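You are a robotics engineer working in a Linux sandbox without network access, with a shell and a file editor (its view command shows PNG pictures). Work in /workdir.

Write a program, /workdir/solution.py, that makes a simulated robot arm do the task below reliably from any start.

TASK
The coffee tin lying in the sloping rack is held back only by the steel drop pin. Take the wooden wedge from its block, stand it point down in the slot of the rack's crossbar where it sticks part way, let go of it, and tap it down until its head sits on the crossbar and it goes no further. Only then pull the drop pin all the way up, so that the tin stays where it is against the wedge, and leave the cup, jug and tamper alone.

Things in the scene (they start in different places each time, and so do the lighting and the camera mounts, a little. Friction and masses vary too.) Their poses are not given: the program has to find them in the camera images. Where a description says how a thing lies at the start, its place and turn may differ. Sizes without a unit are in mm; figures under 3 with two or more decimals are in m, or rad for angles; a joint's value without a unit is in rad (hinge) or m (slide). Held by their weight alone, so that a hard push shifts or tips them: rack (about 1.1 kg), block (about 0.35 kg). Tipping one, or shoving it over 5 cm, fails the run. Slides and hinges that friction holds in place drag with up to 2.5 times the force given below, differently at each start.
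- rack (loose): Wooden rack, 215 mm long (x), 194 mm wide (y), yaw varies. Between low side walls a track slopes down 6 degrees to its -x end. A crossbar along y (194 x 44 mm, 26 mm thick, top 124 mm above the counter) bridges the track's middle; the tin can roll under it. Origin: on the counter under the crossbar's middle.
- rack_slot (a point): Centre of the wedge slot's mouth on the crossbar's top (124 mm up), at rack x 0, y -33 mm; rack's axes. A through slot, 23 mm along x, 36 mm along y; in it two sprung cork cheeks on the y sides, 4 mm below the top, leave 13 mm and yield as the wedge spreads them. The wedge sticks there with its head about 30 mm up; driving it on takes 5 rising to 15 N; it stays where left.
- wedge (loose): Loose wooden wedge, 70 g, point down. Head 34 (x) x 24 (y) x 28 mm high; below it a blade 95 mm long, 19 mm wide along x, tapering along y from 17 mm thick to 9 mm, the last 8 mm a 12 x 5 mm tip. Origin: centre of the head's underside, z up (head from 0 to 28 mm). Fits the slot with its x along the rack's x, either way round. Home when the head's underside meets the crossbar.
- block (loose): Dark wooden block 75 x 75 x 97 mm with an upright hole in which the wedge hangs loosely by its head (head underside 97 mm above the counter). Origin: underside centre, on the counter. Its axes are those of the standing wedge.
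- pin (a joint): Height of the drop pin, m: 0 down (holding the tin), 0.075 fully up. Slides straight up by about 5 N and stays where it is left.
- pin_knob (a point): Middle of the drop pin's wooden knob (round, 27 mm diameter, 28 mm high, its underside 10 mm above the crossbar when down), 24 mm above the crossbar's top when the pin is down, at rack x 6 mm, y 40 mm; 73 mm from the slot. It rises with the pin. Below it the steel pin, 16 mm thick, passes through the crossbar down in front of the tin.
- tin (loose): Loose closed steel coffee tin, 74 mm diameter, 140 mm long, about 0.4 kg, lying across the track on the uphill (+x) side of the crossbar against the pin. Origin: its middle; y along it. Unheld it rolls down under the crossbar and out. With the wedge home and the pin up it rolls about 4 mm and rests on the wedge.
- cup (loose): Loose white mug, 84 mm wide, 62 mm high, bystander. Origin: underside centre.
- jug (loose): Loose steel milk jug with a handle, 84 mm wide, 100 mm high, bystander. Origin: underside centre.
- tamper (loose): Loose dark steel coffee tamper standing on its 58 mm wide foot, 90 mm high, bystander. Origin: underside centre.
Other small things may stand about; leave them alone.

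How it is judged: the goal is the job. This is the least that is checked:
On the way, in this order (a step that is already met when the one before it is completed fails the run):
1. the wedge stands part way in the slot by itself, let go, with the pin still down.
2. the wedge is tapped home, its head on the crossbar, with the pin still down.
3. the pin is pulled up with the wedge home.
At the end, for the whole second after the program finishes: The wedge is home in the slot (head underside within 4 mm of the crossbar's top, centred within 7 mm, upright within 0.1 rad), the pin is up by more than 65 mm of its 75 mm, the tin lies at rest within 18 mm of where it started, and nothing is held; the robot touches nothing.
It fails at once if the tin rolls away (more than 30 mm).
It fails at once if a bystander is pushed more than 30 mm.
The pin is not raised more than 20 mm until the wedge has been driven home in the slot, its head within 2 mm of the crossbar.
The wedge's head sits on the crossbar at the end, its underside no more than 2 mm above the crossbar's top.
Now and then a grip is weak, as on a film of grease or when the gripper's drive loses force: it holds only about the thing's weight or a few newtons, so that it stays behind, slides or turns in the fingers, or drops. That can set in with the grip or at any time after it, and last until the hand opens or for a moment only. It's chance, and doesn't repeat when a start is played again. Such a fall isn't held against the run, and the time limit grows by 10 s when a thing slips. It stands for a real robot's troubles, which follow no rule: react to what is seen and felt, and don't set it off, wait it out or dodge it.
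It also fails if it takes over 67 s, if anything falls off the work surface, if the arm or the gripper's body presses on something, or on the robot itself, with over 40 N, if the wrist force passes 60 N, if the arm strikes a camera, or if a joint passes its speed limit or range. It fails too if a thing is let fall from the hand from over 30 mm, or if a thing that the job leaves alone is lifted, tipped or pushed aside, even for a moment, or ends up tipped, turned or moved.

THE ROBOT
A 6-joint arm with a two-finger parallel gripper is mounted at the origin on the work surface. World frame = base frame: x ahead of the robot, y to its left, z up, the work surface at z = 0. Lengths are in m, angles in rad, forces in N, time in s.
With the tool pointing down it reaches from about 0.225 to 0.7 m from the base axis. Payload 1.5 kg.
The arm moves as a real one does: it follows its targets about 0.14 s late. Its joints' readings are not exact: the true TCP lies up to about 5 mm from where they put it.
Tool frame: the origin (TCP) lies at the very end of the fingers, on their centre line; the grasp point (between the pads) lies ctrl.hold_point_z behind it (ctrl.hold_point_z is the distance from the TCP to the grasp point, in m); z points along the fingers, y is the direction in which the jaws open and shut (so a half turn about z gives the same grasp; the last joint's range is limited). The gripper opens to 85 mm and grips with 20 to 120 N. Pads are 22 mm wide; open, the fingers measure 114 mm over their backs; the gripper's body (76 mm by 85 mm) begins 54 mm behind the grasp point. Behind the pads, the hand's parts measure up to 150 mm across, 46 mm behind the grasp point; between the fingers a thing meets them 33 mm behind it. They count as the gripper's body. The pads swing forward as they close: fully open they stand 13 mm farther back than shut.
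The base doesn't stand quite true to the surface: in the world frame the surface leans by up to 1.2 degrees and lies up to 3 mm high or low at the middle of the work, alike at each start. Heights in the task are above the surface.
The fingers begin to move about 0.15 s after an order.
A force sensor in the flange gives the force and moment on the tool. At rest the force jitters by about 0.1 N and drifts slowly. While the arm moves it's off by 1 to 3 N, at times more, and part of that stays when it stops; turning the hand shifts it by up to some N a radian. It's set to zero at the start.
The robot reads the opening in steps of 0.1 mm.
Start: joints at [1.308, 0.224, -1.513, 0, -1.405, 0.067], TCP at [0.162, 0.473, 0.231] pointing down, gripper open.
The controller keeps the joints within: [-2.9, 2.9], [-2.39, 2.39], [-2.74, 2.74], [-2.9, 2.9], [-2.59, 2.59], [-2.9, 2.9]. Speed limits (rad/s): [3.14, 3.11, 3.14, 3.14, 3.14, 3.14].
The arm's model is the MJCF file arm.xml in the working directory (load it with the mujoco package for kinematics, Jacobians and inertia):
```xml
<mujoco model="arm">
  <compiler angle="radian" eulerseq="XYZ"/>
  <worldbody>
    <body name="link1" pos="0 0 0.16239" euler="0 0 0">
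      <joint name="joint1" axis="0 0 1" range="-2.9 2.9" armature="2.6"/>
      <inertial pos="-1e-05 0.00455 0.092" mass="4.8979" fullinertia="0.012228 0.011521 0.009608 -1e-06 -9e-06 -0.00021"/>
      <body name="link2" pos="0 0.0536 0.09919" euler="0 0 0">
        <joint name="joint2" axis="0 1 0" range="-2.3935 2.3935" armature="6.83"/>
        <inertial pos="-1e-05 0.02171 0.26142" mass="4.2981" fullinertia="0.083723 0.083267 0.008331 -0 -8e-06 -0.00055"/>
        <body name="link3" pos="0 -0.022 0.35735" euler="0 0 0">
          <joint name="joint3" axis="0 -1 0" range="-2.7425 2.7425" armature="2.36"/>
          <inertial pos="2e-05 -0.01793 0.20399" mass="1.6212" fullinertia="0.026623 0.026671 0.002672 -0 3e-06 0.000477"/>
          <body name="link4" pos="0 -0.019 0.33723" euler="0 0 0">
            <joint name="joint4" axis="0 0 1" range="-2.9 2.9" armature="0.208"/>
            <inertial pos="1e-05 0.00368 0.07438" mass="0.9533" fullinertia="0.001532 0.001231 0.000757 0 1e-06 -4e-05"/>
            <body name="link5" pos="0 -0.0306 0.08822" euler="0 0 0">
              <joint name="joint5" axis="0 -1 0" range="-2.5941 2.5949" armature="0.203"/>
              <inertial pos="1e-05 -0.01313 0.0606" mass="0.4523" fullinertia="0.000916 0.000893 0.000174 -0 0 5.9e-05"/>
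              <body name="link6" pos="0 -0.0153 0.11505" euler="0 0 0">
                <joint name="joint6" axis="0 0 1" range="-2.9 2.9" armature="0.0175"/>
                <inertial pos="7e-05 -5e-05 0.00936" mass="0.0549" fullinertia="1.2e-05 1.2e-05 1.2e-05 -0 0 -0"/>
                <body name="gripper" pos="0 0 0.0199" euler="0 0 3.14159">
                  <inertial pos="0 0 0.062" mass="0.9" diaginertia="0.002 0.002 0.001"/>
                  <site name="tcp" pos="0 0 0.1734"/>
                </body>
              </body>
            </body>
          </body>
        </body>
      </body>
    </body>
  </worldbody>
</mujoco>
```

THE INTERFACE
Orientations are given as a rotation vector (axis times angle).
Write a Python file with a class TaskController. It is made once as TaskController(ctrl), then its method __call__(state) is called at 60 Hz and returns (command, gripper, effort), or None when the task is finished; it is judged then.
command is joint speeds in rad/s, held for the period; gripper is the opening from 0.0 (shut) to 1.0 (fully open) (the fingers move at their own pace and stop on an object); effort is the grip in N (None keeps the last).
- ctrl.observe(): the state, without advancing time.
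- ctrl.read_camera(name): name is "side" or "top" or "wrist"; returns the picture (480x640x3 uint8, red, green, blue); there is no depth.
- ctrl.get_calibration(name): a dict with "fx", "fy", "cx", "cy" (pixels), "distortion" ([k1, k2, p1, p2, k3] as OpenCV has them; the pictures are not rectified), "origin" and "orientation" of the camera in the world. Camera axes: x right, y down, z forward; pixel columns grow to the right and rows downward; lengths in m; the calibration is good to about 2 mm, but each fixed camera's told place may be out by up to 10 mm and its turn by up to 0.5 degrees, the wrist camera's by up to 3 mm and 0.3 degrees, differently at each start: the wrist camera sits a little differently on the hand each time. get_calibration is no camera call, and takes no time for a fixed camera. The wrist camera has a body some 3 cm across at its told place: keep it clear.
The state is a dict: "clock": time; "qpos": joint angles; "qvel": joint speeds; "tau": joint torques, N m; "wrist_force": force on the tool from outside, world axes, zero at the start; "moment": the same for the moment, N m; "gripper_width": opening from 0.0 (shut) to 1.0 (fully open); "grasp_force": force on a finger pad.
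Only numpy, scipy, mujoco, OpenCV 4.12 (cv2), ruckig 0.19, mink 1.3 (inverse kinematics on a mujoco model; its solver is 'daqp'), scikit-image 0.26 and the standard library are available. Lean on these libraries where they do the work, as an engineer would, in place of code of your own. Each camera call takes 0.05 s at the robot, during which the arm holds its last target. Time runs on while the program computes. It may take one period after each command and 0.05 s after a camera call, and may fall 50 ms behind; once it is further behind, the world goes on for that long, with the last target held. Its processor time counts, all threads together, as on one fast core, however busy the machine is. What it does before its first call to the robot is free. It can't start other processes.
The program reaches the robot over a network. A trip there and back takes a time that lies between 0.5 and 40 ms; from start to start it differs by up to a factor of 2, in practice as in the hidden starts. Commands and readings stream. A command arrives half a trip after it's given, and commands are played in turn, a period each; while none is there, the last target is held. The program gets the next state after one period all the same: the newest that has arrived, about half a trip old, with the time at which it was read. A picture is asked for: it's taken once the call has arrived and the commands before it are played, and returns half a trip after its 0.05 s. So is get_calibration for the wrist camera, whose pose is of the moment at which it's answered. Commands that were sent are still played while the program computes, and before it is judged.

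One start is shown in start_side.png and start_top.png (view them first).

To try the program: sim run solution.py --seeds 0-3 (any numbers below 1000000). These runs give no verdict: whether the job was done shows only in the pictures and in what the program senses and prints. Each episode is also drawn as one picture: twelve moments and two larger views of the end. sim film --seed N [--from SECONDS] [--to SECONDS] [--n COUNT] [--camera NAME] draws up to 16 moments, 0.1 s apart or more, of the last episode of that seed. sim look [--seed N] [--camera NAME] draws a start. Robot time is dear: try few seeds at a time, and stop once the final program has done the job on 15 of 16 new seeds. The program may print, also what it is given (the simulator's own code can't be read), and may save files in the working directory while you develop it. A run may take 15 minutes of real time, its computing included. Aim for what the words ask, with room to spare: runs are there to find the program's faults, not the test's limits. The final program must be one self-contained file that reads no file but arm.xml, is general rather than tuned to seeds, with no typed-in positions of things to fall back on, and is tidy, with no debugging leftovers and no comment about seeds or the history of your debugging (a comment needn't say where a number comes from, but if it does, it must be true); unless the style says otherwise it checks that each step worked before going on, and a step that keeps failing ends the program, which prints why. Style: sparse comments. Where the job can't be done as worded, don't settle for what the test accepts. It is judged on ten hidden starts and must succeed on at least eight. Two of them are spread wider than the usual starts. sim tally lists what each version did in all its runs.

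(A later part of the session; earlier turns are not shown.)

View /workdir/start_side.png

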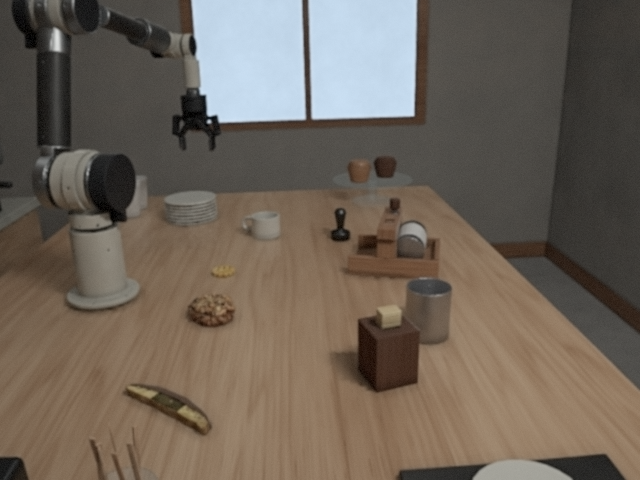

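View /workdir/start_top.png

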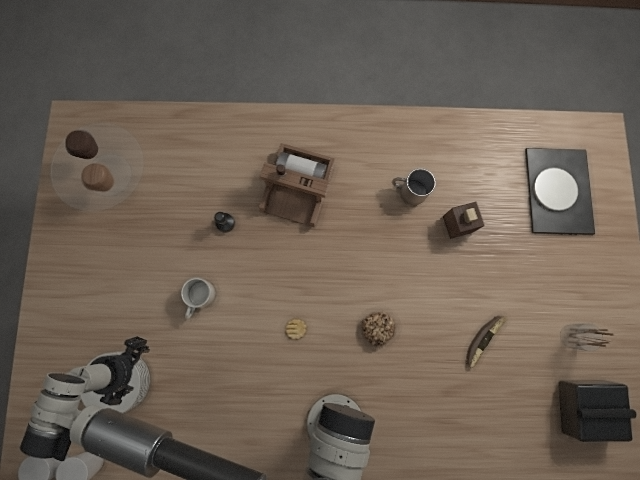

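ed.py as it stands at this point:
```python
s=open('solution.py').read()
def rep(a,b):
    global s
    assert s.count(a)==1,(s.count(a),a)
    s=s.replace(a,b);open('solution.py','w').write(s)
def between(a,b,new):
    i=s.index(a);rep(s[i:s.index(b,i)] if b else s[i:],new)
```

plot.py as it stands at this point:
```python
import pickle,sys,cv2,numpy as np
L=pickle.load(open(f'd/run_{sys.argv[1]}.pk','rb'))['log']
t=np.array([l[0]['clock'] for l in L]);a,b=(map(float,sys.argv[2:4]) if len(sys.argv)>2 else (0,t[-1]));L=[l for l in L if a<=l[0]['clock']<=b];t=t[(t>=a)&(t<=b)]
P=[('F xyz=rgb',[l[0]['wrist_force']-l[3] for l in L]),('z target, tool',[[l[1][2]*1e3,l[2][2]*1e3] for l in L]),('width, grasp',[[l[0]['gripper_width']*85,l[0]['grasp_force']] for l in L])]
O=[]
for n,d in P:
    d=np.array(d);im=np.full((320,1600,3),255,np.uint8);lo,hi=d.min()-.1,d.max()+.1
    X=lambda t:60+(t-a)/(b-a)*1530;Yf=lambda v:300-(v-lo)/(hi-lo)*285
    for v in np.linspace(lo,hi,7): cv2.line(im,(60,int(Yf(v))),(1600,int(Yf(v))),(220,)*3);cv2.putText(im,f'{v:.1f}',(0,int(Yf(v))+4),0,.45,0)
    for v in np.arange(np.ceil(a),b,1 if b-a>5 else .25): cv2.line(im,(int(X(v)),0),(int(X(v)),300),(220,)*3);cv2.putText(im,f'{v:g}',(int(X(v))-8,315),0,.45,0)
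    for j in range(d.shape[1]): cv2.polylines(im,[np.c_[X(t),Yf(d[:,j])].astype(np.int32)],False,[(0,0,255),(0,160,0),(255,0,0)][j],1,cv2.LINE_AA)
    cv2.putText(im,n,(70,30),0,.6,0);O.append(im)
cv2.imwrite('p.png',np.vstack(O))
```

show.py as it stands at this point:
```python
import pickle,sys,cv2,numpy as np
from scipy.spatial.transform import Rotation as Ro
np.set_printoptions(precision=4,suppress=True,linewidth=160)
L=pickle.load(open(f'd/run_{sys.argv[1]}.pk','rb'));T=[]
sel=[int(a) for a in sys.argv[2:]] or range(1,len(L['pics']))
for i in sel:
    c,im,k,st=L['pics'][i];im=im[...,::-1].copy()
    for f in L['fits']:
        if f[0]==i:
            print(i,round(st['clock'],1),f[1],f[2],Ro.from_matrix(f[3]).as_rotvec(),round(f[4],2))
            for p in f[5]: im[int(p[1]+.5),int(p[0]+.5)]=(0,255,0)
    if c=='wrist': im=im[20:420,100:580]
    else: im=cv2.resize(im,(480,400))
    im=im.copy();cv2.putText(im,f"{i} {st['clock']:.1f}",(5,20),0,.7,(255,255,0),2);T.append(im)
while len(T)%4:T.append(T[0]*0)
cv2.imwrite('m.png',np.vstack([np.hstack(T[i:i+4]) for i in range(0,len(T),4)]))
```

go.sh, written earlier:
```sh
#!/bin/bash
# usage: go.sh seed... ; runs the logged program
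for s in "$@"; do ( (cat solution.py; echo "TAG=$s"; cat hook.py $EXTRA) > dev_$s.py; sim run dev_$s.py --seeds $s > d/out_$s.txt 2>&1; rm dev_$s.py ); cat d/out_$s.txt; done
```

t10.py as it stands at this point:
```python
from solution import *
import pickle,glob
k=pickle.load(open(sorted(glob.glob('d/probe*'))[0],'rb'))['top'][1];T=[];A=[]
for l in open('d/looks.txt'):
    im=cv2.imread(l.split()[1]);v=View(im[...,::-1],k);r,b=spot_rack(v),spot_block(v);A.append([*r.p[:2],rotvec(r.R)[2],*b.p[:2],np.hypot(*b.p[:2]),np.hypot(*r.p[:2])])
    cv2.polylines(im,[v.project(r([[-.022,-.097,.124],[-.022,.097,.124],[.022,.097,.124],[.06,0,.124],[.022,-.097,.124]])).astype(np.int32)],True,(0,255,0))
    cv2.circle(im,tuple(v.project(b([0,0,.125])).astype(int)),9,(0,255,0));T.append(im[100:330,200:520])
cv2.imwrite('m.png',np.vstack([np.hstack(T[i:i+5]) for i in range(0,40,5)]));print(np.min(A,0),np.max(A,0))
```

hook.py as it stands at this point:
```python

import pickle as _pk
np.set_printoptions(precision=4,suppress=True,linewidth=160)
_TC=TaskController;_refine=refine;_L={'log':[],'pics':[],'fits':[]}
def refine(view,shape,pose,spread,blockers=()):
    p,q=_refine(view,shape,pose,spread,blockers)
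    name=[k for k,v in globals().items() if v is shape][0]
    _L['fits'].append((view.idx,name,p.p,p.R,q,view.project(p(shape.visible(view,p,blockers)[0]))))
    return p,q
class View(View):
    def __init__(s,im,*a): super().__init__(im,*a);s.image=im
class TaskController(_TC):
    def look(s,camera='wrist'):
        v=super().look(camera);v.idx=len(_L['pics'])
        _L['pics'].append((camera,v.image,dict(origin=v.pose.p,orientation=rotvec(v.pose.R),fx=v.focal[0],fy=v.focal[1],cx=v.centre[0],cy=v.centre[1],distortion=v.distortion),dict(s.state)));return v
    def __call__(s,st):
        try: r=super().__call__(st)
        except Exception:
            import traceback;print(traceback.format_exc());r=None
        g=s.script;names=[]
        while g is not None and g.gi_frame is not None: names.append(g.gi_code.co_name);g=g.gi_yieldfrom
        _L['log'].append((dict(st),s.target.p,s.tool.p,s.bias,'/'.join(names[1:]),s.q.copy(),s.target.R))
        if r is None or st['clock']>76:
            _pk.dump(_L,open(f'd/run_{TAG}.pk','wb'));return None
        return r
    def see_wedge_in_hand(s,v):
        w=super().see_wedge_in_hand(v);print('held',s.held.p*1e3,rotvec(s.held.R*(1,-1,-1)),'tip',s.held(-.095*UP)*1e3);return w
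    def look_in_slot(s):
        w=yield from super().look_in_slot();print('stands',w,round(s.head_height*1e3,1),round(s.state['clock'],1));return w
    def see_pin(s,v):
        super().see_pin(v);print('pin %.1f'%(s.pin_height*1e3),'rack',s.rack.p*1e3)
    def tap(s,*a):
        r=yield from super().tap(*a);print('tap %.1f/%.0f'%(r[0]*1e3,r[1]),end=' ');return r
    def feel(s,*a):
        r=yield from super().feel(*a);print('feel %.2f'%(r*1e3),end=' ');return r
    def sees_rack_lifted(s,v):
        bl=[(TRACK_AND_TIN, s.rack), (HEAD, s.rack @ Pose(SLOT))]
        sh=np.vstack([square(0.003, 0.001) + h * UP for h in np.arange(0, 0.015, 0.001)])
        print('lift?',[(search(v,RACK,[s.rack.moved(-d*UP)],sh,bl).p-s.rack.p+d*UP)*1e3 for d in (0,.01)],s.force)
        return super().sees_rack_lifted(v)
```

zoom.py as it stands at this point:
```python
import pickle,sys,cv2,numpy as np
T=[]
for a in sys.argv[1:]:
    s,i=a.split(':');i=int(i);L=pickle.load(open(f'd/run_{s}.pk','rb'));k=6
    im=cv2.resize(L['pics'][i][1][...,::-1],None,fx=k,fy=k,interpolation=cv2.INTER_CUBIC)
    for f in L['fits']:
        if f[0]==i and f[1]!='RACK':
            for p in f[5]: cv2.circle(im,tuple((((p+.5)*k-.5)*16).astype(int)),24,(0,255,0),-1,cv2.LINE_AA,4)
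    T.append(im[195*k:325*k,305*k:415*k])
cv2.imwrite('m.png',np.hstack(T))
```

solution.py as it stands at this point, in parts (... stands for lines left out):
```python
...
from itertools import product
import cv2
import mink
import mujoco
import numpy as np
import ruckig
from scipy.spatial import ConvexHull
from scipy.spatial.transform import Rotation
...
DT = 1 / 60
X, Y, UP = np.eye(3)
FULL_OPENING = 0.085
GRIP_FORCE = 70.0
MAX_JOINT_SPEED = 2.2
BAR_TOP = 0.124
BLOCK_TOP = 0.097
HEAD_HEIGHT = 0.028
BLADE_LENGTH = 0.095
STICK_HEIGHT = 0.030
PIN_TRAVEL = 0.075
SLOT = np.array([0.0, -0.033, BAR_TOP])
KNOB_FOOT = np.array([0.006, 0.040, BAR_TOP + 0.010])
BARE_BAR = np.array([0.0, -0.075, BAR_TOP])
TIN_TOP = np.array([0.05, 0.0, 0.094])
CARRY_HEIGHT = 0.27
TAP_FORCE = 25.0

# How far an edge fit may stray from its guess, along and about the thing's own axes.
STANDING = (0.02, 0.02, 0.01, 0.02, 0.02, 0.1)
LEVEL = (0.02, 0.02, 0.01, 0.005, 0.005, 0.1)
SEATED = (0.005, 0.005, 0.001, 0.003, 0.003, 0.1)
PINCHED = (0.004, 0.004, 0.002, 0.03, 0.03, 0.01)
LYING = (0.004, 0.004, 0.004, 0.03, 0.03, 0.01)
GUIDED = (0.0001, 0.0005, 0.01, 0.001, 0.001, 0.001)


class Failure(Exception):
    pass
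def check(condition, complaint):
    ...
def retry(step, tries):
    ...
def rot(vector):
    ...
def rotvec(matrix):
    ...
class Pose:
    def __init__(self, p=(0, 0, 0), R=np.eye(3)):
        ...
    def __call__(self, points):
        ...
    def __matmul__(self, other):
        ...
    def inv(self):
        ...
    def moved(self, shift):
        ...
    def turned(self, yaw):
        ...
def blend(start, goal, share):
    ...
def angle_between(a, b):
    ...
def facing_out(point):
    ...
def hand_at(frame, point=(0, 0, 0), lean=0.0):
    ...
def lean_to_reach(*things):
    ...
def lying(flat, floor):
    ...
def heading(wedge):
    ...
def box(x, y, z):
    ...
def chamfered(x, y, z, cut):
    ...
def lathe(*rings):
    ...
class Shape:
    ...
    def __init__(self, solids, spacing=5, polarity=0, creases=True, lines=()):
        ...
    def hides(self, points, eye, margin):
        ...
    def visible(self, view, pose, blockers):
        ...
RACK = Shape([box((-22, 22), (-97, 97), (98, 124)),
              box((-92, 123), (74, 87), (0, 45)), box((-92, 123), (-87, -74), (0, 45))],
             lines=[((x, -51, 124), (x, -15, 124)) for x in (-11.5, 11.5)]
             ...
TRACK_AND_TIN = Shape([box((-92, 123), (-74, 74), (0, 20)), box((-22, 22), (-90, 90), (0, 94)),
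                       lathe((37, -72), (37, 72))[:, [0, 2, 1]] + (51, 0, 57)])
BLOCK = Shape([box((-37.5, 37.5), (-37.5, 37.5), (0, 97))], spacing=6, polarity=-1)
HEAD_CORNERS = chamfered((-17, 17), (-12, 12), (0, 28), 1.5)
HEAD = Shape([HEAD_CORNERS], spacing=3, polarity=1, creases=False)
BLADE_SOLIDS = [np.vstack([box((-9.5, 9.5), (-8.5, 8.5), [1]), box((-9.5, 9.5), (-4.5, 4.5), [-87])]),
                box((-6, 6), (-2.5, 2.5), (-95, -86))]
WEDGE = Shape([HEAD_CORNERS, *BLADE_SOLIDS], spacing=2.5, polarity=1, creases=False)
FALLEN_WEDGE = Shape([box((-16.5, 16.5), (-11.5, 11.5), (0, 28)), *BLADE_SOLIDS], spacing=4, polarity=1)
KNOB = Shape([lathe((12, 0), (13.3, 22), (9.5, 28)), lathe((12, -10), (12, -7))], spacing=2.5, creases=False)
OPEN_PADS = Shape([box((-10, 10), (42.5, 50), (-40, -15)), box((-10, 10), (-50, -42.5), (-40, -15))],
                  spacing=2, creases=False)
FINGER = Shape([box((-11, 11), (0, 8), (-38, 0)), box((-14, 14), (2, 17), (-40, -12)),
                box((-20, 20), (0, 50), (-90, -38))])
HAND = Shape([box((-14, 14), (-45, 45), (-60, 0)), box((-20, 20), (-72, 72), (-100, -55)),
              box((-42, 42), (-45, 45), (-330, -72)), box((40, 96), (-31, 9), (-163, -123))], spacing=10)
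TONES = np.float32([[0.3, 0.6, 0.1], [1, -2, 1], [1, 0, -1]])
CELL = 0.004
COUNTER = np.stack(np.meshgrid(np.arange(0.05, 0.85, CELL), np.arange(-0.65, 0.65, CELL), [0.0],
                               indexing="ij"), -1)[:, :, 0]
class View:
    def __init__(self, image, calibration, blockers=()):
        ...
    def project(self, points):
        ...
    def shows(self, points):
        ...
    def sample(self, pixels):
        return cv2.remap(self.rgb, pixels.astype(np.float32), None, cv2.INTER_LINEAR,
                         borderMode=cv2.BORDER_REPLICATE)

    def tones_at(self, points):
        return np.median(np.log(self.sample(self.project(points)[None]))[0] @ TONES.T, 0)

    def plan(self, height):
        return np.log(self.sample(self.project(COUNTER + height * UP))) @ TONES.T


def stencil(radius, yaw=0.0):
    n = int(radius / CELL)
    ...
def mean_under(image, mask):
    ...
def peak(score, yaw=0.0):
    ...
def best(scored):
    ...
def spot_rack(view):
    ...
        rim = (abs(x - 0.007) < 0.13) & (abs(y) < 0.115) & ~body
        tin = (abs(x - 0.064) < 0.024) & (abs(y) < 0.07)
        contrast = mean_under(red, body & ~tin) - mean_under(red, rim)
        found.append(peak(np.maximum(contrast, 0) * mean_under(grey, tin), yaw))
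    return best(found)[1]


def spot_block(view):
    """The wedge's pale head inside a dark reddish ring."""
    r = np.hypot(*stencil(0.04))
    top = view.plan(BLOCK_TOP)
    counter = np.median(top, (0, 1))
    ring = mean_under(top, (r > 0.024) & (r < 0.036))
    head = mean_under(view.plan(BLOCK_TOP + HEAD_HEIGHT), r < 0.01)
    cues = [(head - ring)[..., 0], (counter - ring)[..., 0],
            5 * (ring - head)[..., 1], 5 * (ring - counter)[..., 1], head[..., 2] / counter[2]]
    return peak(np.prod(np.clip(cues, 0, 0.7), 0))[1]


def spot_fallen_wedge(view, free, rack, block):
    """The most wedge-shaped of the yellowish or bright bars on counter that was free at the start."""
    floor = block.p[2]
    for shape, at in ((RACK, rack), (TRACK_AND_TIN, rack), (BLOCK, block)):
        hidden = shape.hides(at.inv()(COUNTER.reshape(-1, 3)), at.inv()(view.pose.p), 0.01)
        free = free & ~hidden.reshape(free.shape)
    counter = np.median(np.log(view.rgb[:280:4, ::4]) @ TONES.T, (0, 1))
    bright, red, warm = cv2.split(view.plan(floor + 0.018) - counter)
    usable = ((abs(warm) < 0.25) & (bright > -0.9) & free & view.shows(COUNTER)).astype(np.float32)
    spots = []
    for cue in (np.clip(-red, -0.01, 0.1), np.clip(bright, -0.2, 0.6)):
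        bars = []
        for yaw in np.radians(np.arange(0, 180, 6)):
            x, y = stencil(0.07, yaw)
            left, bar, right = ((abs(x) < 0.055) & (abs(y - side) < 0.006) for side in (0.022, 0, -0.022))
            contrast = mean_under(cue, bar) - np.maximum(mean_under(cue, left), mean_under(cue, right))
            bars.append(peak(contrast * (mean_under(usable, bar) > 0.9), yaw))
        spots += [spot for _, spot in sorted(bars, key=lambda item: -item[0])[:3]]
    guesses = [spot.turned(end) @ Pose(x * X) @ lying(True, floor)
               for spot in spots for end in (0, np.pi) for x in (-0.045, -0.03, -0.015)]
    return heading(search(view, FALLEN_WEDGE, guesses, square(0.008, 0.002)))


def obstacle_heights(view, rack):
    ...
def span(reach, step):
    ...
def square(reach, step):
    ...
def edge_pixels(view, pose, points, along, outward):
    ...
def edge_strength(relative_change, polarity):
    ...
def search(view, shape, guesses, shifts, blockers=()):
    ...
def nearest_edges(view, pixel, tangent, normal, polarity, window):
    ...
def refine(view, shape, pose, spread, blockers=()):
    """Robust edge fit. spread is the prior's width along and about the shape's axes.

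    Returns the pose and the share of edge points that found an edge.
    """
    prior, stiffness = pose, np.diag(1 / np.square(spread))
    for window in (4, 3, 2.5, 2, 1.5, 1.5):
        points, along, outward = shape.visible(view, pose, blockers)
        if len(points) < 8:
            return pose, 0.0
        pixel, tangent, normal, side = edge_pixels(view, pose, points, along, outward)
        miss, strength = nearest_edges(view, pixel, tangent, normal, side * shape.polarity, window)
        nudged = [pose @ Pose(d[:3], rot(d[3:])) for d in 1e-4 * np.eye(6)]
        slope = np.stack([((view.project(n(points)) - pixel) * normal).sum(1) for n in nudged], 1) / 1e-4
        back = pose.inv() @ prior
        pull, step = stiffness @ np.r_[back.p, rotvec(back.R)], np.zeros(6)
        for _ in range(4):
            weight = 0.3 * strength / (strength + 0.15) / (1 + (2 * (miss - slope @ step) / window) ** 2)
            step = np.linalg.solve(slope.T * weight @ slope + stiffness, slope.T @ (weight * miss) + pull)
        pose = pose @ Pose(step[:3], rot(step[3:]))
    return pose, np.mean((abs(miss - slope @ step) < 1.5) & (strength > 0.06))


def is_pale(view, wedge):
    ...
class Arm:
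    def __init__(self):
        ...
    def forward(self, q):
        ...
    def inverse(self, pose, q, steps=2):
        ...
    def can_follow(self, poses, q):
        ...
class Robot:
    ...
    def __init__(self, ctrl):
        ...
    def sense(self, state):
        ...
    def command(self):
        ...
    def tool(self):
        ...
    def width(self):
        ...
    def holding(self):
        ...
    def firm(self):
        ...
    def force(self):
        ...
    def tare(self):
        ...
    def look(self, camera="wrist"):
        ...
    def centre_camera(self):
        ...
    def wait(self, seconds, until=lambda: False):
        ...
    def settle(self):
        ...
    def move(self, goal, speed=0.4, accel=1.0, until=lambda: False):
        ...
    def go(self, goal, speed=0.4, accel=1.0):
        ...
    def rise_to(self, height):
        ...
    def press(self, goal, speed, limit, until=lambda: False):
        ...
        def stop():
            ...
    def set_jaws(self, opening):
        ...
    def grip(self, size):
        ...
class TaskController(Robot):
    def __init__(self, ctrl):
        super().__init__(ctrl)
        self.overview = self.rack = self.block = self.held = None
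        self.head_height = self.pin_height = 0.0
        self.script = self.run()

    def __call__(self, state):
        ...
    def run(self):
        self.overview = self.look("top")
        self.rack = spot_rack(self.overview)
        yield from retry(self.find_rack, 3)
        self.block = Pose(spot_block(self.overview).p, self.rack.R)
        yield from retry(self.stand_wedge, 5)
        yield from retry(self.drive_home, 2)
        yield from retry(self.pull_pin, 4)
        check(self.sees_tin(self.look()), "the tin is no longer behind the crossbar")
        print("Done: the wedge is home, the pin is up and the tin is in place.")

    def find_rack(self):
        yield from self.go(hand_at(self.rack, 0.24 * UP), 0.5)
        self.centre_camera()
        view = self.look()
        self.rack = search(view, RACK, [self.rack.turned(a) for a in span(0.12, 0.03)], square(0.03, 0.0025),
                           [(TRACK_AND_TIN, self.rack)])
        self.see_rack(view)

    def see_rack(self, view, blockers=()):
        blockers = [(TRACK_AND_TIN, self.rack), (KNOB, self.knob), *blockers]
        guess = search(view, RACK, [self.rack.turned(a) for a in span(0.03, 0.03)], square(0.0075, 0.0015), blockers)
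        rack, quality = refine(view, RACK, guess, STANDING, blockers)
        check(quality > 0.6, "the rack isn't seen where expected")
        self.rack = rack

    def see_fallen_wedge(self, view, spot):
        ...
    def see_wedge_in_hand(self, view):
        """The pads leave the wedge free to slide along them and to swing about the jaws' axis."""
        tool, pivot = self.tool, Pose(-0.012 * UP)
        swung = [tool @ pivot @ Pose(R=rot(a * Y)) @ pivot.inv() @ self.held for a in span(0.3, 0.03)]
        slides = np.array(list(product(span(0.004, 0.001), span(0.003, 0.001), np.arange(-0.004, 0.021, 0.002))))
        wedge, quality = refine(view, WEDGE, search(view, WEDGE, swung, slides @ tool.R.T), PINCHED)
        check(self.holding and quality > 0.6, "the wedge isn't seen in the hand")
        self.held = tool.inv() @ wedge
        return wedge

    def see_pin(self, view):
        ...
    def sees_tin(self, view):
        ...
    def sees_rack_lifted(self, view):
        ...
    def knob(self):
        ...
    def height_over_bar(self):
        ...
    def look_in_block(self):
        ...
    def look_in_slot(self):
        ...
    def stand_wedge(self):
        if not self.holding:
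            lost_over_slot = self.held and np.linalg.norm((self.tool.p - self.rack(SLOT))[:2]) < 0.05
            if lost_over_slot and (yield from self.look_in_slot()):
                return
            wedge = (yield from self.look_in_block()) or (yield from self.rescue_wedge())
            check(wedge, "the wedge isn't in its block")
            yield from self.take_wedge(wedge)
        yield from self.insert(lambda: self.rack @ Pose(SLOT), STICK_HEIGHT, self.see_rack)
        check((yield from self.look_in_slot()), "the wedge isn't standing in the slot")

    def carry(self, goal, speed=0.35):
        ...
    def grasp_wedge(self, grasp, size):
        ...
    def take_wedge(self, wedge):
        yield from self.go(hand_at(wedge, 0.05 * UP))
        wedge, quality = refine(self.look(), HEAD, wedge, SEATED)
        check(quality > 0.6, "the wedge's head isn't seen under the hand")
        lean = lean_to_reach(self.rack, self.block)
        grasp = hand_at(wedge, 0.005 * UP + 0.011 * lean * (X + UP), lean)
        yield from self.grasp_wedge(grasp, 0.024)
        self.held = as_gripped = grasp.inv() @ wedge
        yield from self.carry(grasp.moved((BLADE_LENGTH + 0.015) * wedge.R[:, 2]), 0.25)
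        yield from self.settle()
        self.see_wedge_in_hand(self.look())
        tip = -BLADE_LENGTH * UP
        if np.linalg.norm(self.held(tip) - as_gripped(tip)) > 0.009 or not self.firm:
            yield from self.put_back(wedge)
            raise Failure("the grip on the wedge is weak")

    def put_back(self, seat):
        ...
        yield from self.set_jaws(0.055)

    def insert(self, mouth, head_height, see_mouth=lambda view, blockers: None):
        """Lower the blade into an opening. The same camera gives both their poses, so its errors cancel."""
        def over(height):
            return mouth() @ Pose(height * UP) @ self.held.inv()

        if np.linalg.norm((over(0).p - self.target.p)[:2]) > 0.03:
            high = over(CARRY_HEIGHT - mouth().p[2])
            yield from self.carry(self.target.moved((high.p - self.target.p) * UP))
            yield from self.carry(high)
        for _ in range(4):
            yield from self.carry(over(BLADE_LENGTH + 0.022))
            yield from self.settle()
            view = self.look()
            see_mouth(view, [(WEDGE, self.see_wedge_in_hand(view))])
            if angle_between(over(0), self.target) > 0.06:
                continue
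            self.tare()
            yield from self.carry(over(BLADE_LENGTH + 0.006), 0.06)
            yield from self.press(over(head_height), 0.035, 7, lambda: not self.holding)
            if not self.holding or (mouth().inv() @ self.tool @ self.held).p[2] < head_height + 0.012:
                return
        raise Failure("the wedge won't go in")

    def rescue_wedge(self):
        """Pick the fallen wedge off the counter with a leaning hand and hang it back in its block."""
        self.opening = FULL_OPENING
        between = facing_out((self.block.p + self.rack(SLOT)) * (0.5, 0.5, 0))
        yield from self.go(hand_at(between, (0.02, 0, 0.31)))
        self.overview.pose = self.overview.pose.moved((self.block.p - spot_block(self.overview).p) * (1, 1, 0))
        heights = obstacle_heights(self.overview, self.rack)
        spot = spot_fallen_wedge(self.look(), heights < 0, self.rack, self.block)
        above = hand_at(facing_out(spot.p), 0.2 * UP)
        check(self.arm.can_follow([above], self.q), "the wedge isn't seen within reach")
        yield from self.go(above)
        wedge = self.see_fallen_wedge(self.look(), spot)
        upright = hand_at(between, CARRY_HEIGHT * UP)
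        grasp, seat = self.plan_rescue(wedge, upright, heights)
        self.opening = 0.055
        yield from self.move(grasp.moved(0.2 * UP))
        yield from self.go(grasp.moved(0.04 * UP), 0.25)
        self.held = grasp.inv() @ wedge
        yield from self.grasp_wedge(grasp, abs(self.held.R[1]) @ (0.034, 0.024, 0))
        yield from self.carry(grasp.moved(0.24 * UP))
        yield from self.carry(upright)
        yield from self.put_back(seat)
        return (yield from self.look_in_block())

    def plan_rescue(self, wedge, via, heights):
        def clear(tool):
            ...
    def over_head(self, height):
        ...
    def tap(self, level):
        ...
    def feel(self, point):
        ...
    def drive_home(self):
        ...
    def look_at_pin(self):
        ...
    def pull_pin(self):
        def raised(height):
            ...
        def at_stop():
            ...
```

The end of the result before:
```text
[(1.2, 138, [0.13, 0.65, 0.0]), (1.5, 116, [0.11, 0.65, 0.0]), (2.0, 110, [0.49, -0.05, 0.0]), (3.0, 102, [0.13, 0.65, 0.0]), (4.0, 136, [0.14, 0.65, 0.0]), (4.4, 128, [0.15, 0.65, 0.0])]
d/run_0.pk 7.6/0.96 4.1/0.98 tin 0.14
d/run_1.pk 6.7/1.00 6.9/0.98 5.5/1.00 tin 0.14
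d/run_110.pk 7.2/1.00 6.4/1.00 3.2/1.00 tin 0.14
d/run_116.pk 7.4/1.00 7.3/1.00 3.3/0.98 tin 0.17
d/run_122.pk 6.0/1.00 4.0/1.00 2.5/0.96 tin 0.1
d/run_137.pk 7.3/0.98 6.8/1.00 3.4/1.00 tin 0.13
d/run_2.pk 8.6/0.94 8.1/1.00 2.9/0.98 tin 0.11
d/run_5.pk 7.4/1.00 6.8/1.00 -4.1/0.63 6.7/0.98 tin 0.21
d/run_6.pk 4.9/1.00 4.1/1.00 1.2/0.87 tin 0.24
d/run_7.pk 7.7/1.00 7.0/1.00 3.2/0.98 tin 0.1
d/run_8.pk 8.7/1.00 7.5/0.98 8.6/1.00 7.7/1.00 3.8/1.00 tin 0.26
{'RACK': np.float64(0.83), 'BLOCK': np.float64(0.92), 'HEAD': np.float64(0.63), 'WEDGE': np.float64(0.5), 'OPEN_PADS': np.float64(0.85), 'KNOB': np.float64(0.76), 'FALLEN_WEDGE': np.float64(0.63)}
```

```bash
cd /workdir; python - <<'E'
from ed import rep,between
rep("def spot_block(view):","def spot_block(view, free):")
rep("peak(np.prod(np.clip(cues, 0, 0.7), 0))[1]","peak(np.prod(np.clip(cues, 0, 0.7), 0) * free)[1]")
between("    for shape, at in ((RACK, rack)","    counter = np.median(np.log","    free = free & view.unblocked(0.0, [(RACK, rack), (TRACK_AND_TIN, rack), (BLOCK, block)], 0.01)\n")
rep('''    def plan(self, height)''','''    def unblocked(self, height, blockers, margin):
        cells = (COUNTER + height * UP).reshape(-1, 3)
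        hidden = [shape.hides(at.inv()(cells), at.inv()(self.pose.p), margin) for shape, at in blockers]
        return ~np.any(hidden, 0).reshape(COUNTER.shape[:2])

    def plan(self, height)''')
rep('''        self.overview = self.look("top")
''','''        self.overview = self.look("top")
        self.unsearched = self.overview.unblocked(BAR_TOP, [(HAND, self.tool)], 0.03)
''')
rep("        self.block = Pose(spot_block(self.overview).p, self.rack.R)\n",'''        self.unsearched &= (abs(self.rack.inv()(COUNTER)[..., :2]) > (0.11, 0.09)).any(-1)
        yield from retry(self.find_block, 3)
''')
rep('''    def see_rack(self''','''    def find_block(self):
        spot = spot_block(self.overview, self.unsearched).p
        self.unsearched &= np.linalg.norm(COUNTER - spot, axis=-1) > 0.015
        self.block = Pose(spot, self.rack.R)
        self.hanging = yield from self.look_in_block()
        # Line the top view up with the wrist camera's more exact finding.
        self.overview.pose = self.overview.pose.moved((self.block.p - spot) * (1, 1, 0))

    def see_rack(self''')
rep("        self.overview.pose = self.overview.pose.moved((self.block.p - spot_block(self.overview).p) * (1, 1, 0))\n","")
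rep('''            wedge = (yield from self.look_in_block()) or (yield from self.rescue_wedge())
''','''            wedge = self.hanging or (yield from self.look_in_block()) or (yield from self.rescue_wedge())
            self.hanging = None
''')
rep("self.overview = self.rack = self.block = self.held = None","self.overview = self.unsearched = self.rack = self.block = self.hanging = self.held = None")
E
cat > t13.py <<'E'
from solution import *
import pickle,glob,solution
k=pickle.load(open(sorted(glob.glob('d/probe*'))[0],'rb'))['top'][1];M=[];T=Arm().forward([1.308, 0.224, -1.513, 0, -1.405, 0.067])
def pk(s,yaw=0):
    r=peak(s,yaw);far=np.linalg.norm(COUNTER-r[1].p,axis=-1)>.05;M.append((round(float(r[0]/(s*far).max()),1),n,peak(s*far)[1].p.round(2).tolist()));return r
for n,l in enumerate(open('d/looks.txt'),100):
    v=View(cv2.imread(l.split()[1])[...,::-1],k);solution.peak=peak;r=spot_rack(v);a=spot_block(v,True);solution.peak=pk
    b=spot_block(v,v.unblocked(BAR_TOP,[(HAND,T)],.03)&(abs(r.inv()(COUNTER)[...,:2])>(.11,.09)).any(-1));assert np.allclose(a.p,b.p)
print(sorted(M)[:6]);solution.peak=peak
for s in (5,8):
    D=pickle.load(open(f'd/drop_{s}.pk','rb'));P=D['pics'];get=lambda n:Pose(*[f for f in D['fits'] if f[1]==n][0][2:4])
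    print(spot_fallen_wedge(View(*P[7][1:3]),obstacle_heights(View(*P[0][1:3]),get('RACK'))<0,get('RACK'),get('BLOCK')).p)
E
python t13.py && sim run solution.py --seeds 2000-2003
```

```text
[(2.2, 110, [0.49, -0.05, 0.0]), (11.2, 125, [0.6, 0.24, 0.0]), (12.0, 109, [0.63, 0.15, 0.0]), (14.4, 116, [0.81, -0.61, 0.0]), (15.5, 108, [0.53, -0.34, 0.0]), (16.5, 113, [0.56, -0.19, 0.0])]
[ 0.5542021  -0.19459364  0.        ]
[ 0.41464397 -0.15398336  0.        ]
seed 2000: ran (36.88 s, 1.49 s of it while the program computed)
  peaks (forces smoothed over 0.04 s; joint_speed as a share of its limit): {'wrist_N': 34.54, 'joint_speed': 0.37}
  printed:
    Done: the wedge is home, the pin is up and the tin is in place.
seed 2001: ran (38.35 s, 1.38 s of it while the program computed)
  peaks (forces smoothed over 0.04 s; joint_speed as a share of its limit): {'wrist_N': 33.0, 'joint_speed': 0.39}
  printed:
    Done: the wedge is home, the pin is up and the tin is in place.
seed 2002: ran (37.23 s, 1.48 s of it while the program computed)
  peaks (forces smoothed over 0.04 s; joint_speed as a share of its limit): {'wrist_N': 34.92, 'joint_speed': 0.54}
  printed:
    Done: the wedge is home, the pin is up and the tin is in place.
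seed 2003: ran (38.91 s, 1.7 s of it while the program computed)
  peaks (forces smoothed over 0.04 s; joint_speed as a share of its limit): {'wrist_N': 35.41, 'joint_speed': 0.34}
  printed:
    Done: the wedge is home, the pin is up and the tin is in place.
seed 2000 drawn, picture: /workdir/pics/film_27_2000.png
seed 2001 drawn, picture: /workdir/pics/film_27_2001.png
seed 2002 drawn, picture: /workdir/pics/film_27_2002.png
seed 2003 drawn, picture: /workdir/pics/film_27_2003.png
4 run
```

```bash
cd /workdir; sim run solution.py --seeds 2004-2007; sim run solution.py --seeds 2008-2011
```

```text
seed 2004: ran (37.53 s, 1.43 s of it while the program computed)
  peaks (forces smoothed over 0.04 s; joint_speed as a share of its limit): {'wrist_N': 32.81, 'joint_speed': 0.49}
  printed:
    Done: the wedge is home, the pin is up and the tin is in place.
seed 2005: ran (38.53 s, 1.52 s of it while the program computed)
  peaks (forces smoothed over 0.04 s; joint_speed as a share of its limit): {'wrist_N': 33.85, 'joint_speed': 0.47}
  printed:
    Done: the wedge is home, the pin is up and the tin is in place.
seed 2006: ran (39.03 s, 1.44 s of it while the program computed)
  peaks (forces smoothed over 0.04 s; joint_speed as a share of its limit): {'wrist_N': 32.85, 'joint_speed': 0.45}
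  printed:
    Done: the wedge is home, the pin is up and the tin is in place.
seed 2007: ran (52.23 s, 2.45 s of it while the program computed)
  peaks (forces smoothed over 0.04 s; joint_speed as a share of its limit): {'wrist_N': 32.73, 'joint_speed': 0.35}
  printed:
    Trying again: the wedge won't go in
    Done: the wedge is home, the pin is up and the tin is in place.
seed 2004 drawn, picture: /workdir/pics/film_31_2004.png
seed 2005 drawn, picture: /workdir/pics/film_31_2005.png
seed 2006 drawn, picture: /workdir/pics/film_31_2006.png
seed 2007 drawn, picture: /workdir/pics/film_31_2007.png
4 run
seed 2008: ran (39.36 s, 1.57 s of it while the program computed)
  peaks (forces smoothed over 0.04 s; joint_speed as a share of its limit): {'wrist_N': 34.18, 'joint_speed': 0.38}
  printed:
    Done: the wedge is home, the pin is up and the tin is in place.
seed 2009: ran (36.8 s, 1.53 s of it while the program computed)
  peaks (forces smoothed over 0.04 s; joint_speed as a share of its limit): {'wrist_N': 33.76, 'joint_speed': 0.35}
  printed:
    Done: the wedge is home, the pin is up and the tin is in place.
seed 2010: ran (37.67 s, 1.52 s of it while the program computed)
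  peaks (forces smoothed over 0.04 s; joint_speed as a share of its limit): {'wrist_N': 34.34, 'joint_speed': 0.34}
  printed:
    Done: the wedge is home, the pin is up and the tin is in place.
seed 2011: ran (38.27 s, 1.58 s of it while the program computed)
  peaks (forces smoothed over 0.04 s; joint_speed as a share of its limit): {'wrist_N': 31.31, 'joint_speed': 0.42}
  printed:
    Done: the wedge is home, the pin is up and the tin is in place.
seed 2008 drawn, picture: /workdir/pics/film_35_2008.png
seed 2009 drawn, picture: /workdir/pics/film_35_2009.png
seed 2010 drawn, picture: /workdir/pics/film_35_2010.png
seed 2011 drawn, picture: /workdir/pics/film_35_2011.png
4 run
```

```bash
cd /workdir; sim film --seed 2007 --from 12 --to 32 --n 16 --camera wrist | tee d/f.txt; cp $(grep -o '/workdir.*png' d/f.txt) f.png; ./go.sh 2007; python plot.py 2007; python show.py 2007
```

View /workdir/f.png

View /workdir/p.png

```text
picture: /workdir/pics/part_0_2007.png
seed 2007: ran (47.18 s, 2.31 s of it while the program computed)
  peaks (forces smoothed over 0.04 s; joint_speed as a share of its limit): {'wrist_N': 32.16, 'joint_speed': 0.35}
  printed:
    held [-2.5972  0.2638 10.6383] [-0.0016  0.0305  0.0002] tip [  0.3002   0.4186 105.594 ]
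    held [-1.3758  0.123   7.1618] [-0.0013 -0.0195  0.0003] tip [ -3.2257   0.2455 102.1437]
    held [-1.5172  0.143   7.4318] [-0.0023 -0.0176  0.0002] tip [ -3.1845   0.3619 102.4169]
    held [-1.6334  0.1511  7.6162] [-0.0015 -0.0143  0.0003] tip [ -2.9953   0.289  102.6063]
    held [-1.7324  0.1463  7.3375] [ 0.0001 -0.0276 -0.    ] tip [ -4.3576   0.1396 102.3012]
    Trying again: the wedge won't go in
    held [-1.6174  0.154   7.7822] [-0.0018 -0.0052  0.0001] tip [ -2.1102   0.327  102.7808]
    stands True 31.1 26.4
    tap 20.7/6 tap 11.6/7 tap -0.4/26 tap -0.4/26 feel -0.16 pin -1.0 rack [615.9252   7.7104  -6.8306]
    lift? [array([0., 0., 1.]), array([ 0.,  0., 11.])] [-2.2896  0.102  -8.6772]
    pin 74.6 rack [615.1903   8.0478  -7.6078]
    Done: the wedge is home, the pin is up and the tin is in place.
seed 2007 drawn, picture: /workdir/pics/film_36_2007.png
1 run
1 3.0 OPEN_PADS [0.6176 0.0146 0.2404] [-3.1371 -0.1638 -0.0023] 0.91
2 3.0 RACK [ 0.6162  0.0077 -0.0065] [0.0052 0.018  0.0948] 0.93
3 5.0 BLOCK [ 0.5189 -0.242  -0.0084] [ 0.0076  0.016  -0.1102] 0.97
3 5.0 HEAD [ 0.5202 -0.243   0.0885] [ 0.0076  0.0161 -0.1153] 1.0
4 6.3 HEAD [ 0.52   -0.243   0.0885] [ 0.0076  0.0161 -0.1069] 1.0
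5 9.5 WEDGE [ 0.519  -0.2441  0.1927] [ 0.0043 -0.0146 -0.1074] 0.87
6 12.4 WEDGE [ 0.6254 -0.0259  0.2384] [0.0035 0.0668 0.0949] 0.91
6 12.4 RACK [ 0.6159  0.0079 -0.0066] [0.0089 0.022  0.0938] 0.89
7 14.8 WEDGE [ 0.6243 -0.0271  0.2337] [0.0079 0.0197 0.094 ] 0.9
7 14.8 RACK [ 0.6159  0.0078 -0.0064] [0.0084 0.0227 0.093 ] 0.91
8 17.2 WEDGE [ 0.6245 -0.0268  0.2341] [0.0101 0.0189 0.0925] 0.94
8 17.2 RACK [ 0.6157  0.0078 -0.0064] [0.0074 0.0235 0.093 ] 0.91
9 19.4 WEDGE [ 0.6245 -0.0265  0.2329] [0.0074 0.039  0.0942] 0.84
9 19.4 RACK [ 0.616   0.0078 -0.0061] [0.0078 0.0223 0.0939] 0.89
10 21.8 WEDGE [ 0.6247 -0.0268  0.2338] [ 0.0069 -0.0004  0.0937] 0.97
10 21.8 RACK [ 0.616   0.0077 -0.0064] [0.0075 0.022  0.0935] 0.89
11 26.4 RACK [ 0.6158  0.0078 -0.0065] [0.01   0.0212 0.0927] 0.88
11 26.4 HEAD [ 0.6259 -0.0254  0.1482] [0.0138 0.018  0.1096] 0.94
12 39.1 RACK [ 0.6159  0.0077 -0.0068] [0.0053 0.0174 0.0945] 0.89
12 39.1 KNOB [0.6204 0.0476 0.1263] [0.0053 0.0174 0.0945] 0.77
14 45.6 RACK [ 0.6152  0.008  -0.0076] [0.0051 0.0166 0.0952] 0.92
14 45.6 KNOB [0.6208 0.0479 0.2011] [0.0051 0.0166 0.0952] 0.86
```

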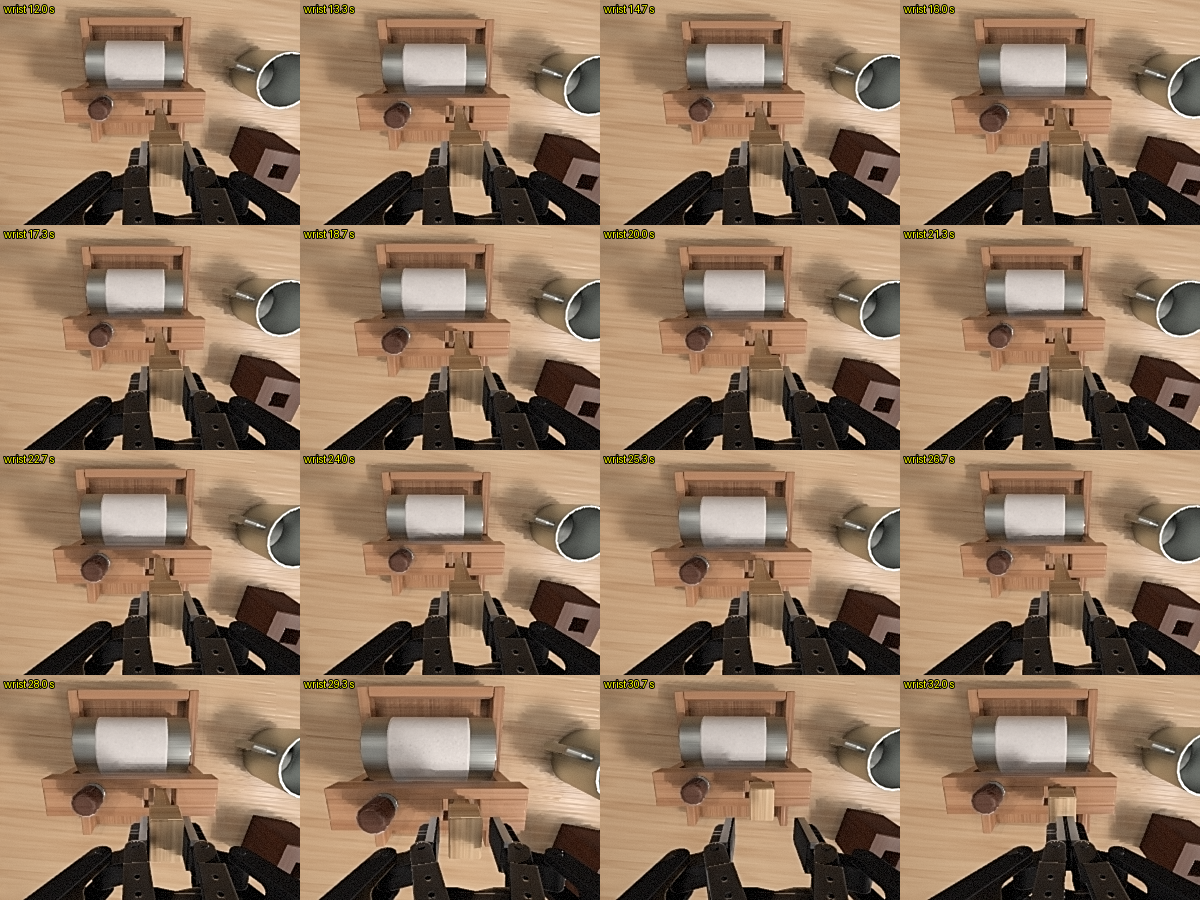

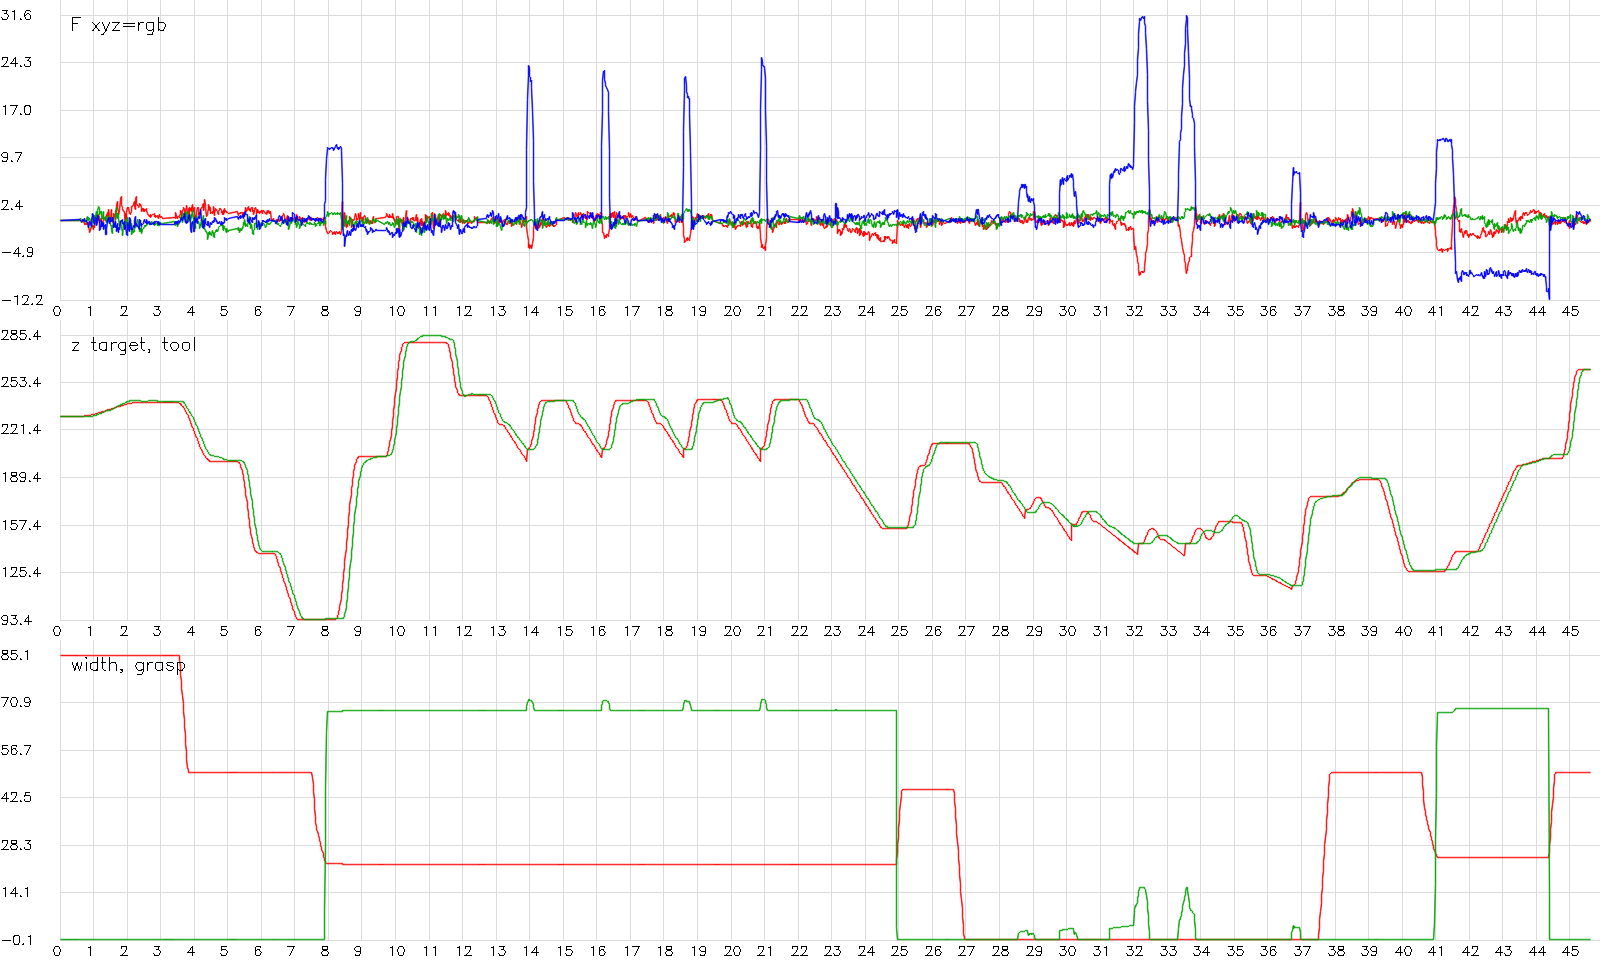

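```bash
cd /workdir; python - <<'E'
from ed import rep,between
between("    def see_wedge_in_hand","        check(self.holding and quality",'''    def see_wedge_in_hand(self, view, spread):
        """Trust the known grip unless the wedge has plainly slid along the pads or swung between them."""
        tool, pivot = self.tool, Pose(-0.012 * UP)
        wedge, quality = refine(view, WEDGE, tool @ self.held, spread)
        swung = [tool @ pivot @ Pose(R=rot(a * Y)) @ pivot.inv() @ self.held for a in span(0.3, 0.03)]
        slides = np.array(list(product(span(0.004, 0.001), span(0.003, 0.001), np.arange(-0.004, 0.021, 0.002))))
        slipped, slipped_quality = refine(view, WEDGE, search(view, WEDGE, swung, slides @ tool.R.T), SLIPPED)
        if slipped_quality > quality + 0.13:
            wedge, quality = slipped, slipped_quality
''')
rep("PINCHED = (0.004, 0.004, 0.002, 0.03, 0.03, 0.01)","GRIPPED = (0.001, 0.001, 0.001, 0.01, 0.008, 0.01)\nUNMOVED = (2e-5, 2e-5, 2e-5, 2e-4, 2e-4, 2e-4)\nSLIPPED = (0.004, 0.004, 0.002, 0.03, 0.03, 0.01)")
rep("self.see_wedge_in_hand(self.look())","self.see_wedge_in_hand(self.look(), GRIPPED)")
rep("self.see_wedge_in_hand(view))","self.see_wedge_in_hand(view, UNMOVED))")
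rep('''        def over(height):
            return mouth() @ Pose(height * UP)''','''        def over(height, aside=0.0):
            return mouth() @ Pose((aside, 0, height))''')
rep("        for _ in range(4):\n            yield from self.carry(over(BL","        for aside in (0, -0.0025, 0.0025, -0.005, 0.005):\n            yield from self.carry(over(BL")
rep('''            if angle_between(over(0), self.target) > 0.06:
                continue
''','''            if angle_between(over(0), self.target) > 0.06:
                yield from aim()
''')
between("            yield from self.carry(over(BLADE_LENGTH + 0.022))","            if angle_between(over(0)","            yield from aim()\n")
rep("        if np.linalg.norm((over(0).p",'''        def aim():
            yield from self.carry(over(BLADE_LENGTH + 0.022))
            yield from self.settle()
            view = self.look()
            see_mouth(view, [(WEDGE, self.see_wedge_in_hand(view, UNMOVED))])

        if np.linalg.norm((over(0).p''')
rep("over(BLADE_LENGTH + 0.006)","over(BLADE_LENGTH + 0.006, aside)")
rep("over(head_height), 0.035","over(head_height, aside), 0.035")
h=open('hook.py').read().replace("in_hand(s,v)","in_hand(s,*v)").replace("in_hand(v)","in_hand(*v)");open('hook.py','w').write(h)
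E
cat > t14.py <<'E'
from solution import *
import pickle,glob,solution
np.set_printoptions(precision=1,suppress=True,linewidth=190)
class C:
    def __init__(s,p):s.p=p
    def observe(s):return s.p[3]
    def read_camera(s,n):return s.p[1]
    def get_calibration(s,n):return s.p[2]
def rf(*a):
    r=refine(*a);print('%.2f'%r[1],end=' ');return r
solution.refine=rf
def go(p,h,sp,tag):
    t=TaskController(C(p));t.opening=0;t.held=h;print(tag,end=' ')
    try:t.see_wedge_in_hand(t.look(),sp)
    except Failure: print('FAIL',end=' ')
    print(t.held(-.095*UP)*1e3,end=' | ');return t.held
for s in (0,8,110,116,122,2007,1,2,6,7):
    D=pickle.load(open(f'd/run_{s}.pk','rb'));I=[f[0] for f in D['fits'] if f[1]=='WEDGE' and f[4]>.8 and D['pics'][f[0]][3]['gripper_width']>.2]
    h=go(D['pics'][I[0]],Pose(.005*UP,rot(np.pi*X)),GRIPPED,s)
    for i in I[1:]: go(D['pics'][i],h,UNMOVED,'')
    print();pv=Pose(-.012*UP)
    for a,z in ((.05,0),(-.1,0),(0,-.008)): go(D['pics'][I[-1]],(pv@Pose(R=rot(a*Y))@pv.inv()@h).moved(z*UP),UNMOVED,'    slip')
    print()
E
python t14.py
```

```text
0 0.95 0.94 [-0.4 -0.8 99.9] |  0.96 1.00 [-0.5 -0.8 99.9] | 
    slip 0.71 0.99 [ -1.3  -0.8 100.6] |     slip 0.67 0.99 [ -1.3  -0.8 100.6] |     slip 0.68 1.00 [ -1.3  -0.8 100.7] | 
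8 0.97 0.98 [  0.2   0.1 100.2] |  0.92 0.96 [  0.2   0.1 100.2] | 
    slip 0.63 0.94 [ -0.8   0.  101.8] |     slip 0.53 0.94 [ -0.8   0.  101.8] |     slip 0.77 0.94 [ -0.8   0.  101.2] | 
110 0.99 0.94 [-0.1 -0.1 99.7] |  0.99 0.98 [-0.1 -0.1 99.7] | 
    slip 0.64 0.98 [ -0.1  -0.3 100.8] |     slip 0.59 0.98 [ -0.1  -0.3 100.8] |     slip 0.77 0.98 [ -0.2  -0.3 101.4] | 
116 0.99 0.99 [  0.   -0.2 100.2] |  0.99 0.99 [  0.   -0.2 100.2] | 
    slip 0.62 0.99 [ -0.3  -0.3 101.2] |     slip 0.58 0.99 [ -0.3  -0.3 101.2] |     slip 0.78 0.99 [ -0.4  -0.3 101.8] | 
122 0.95 0.96 [ -0.2  -1.  100.4] |  0.95 0.97 [ -0.2  -1.  100.4] | 
    slip 0.60 0.97 [ -0.4  -1.2 101.1] |     slip 0.53 0.97 [ -0.4  -1.2 101.1] |     slip 0.68 0.97 [ -0.4  -1.2 101.1] | 
2007 0.91 0.87 [ 0.2  0.2 99.9] |  0.87 0.93 [ 0.2  0.2 99.9] |  0.91 0.94 [ 0.2  0.2 99.9] |  0.89 0.93 [ 0.2  0.2 99.9] |  0.87 0.94 [ 0.2  0.2 99.9] |  0.85 0.94 [ 0.2  0.2 99.9] | 
    slip 0.66 0.93 [ -2.2   0.3 102.6] |     slip 0.53 0.93 [ -2.2   0.3 102.6] |     slip 0.68 0.96 [ -2.    0.3 102.7] | 
1 0.96 0.97 [ -0.3  -0.2 100. ] | 
    slip 0.66 0.96 [ -0.2  -0.3 100.3] |     slip 0.42 0.96 [ -0.2  -0.3 100.3] |     slip 0.78 0.97 [ -0.6  -0.2 102. ] | 
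2 0.88 0.91 [ 0.3 -0.1 99.9] | 
    slip 0.72 0.91 [  0.6  -0.1 100.2] |     slip 0.79 0.91 [-10.9  -0.1  99.4] |     slip 0.67 0.91 [  0.8  -0.1 100.3] | 
6 0.97 0.94 [ -0.2  -0.2 100.2] | 
    slip 0.65 0.97 [ -0.3  -0.2 100.4] |     slip 0.80 0.97 [ -0.3  -0.2 100.4] |     slip 0.76 0.97 [ -0.4  -0.2 100.3] | 
7 0.93 0.96 [  0.1  -0.4 100.5] | 
    slip 0.65 0.96 [ -0.   -0.4 101.3] |     slip 0.49 0.96 [ -0.   -0.4 101.3] |     slip 0.76 0.97 [ -0.1  -0.4 102. ] |
```

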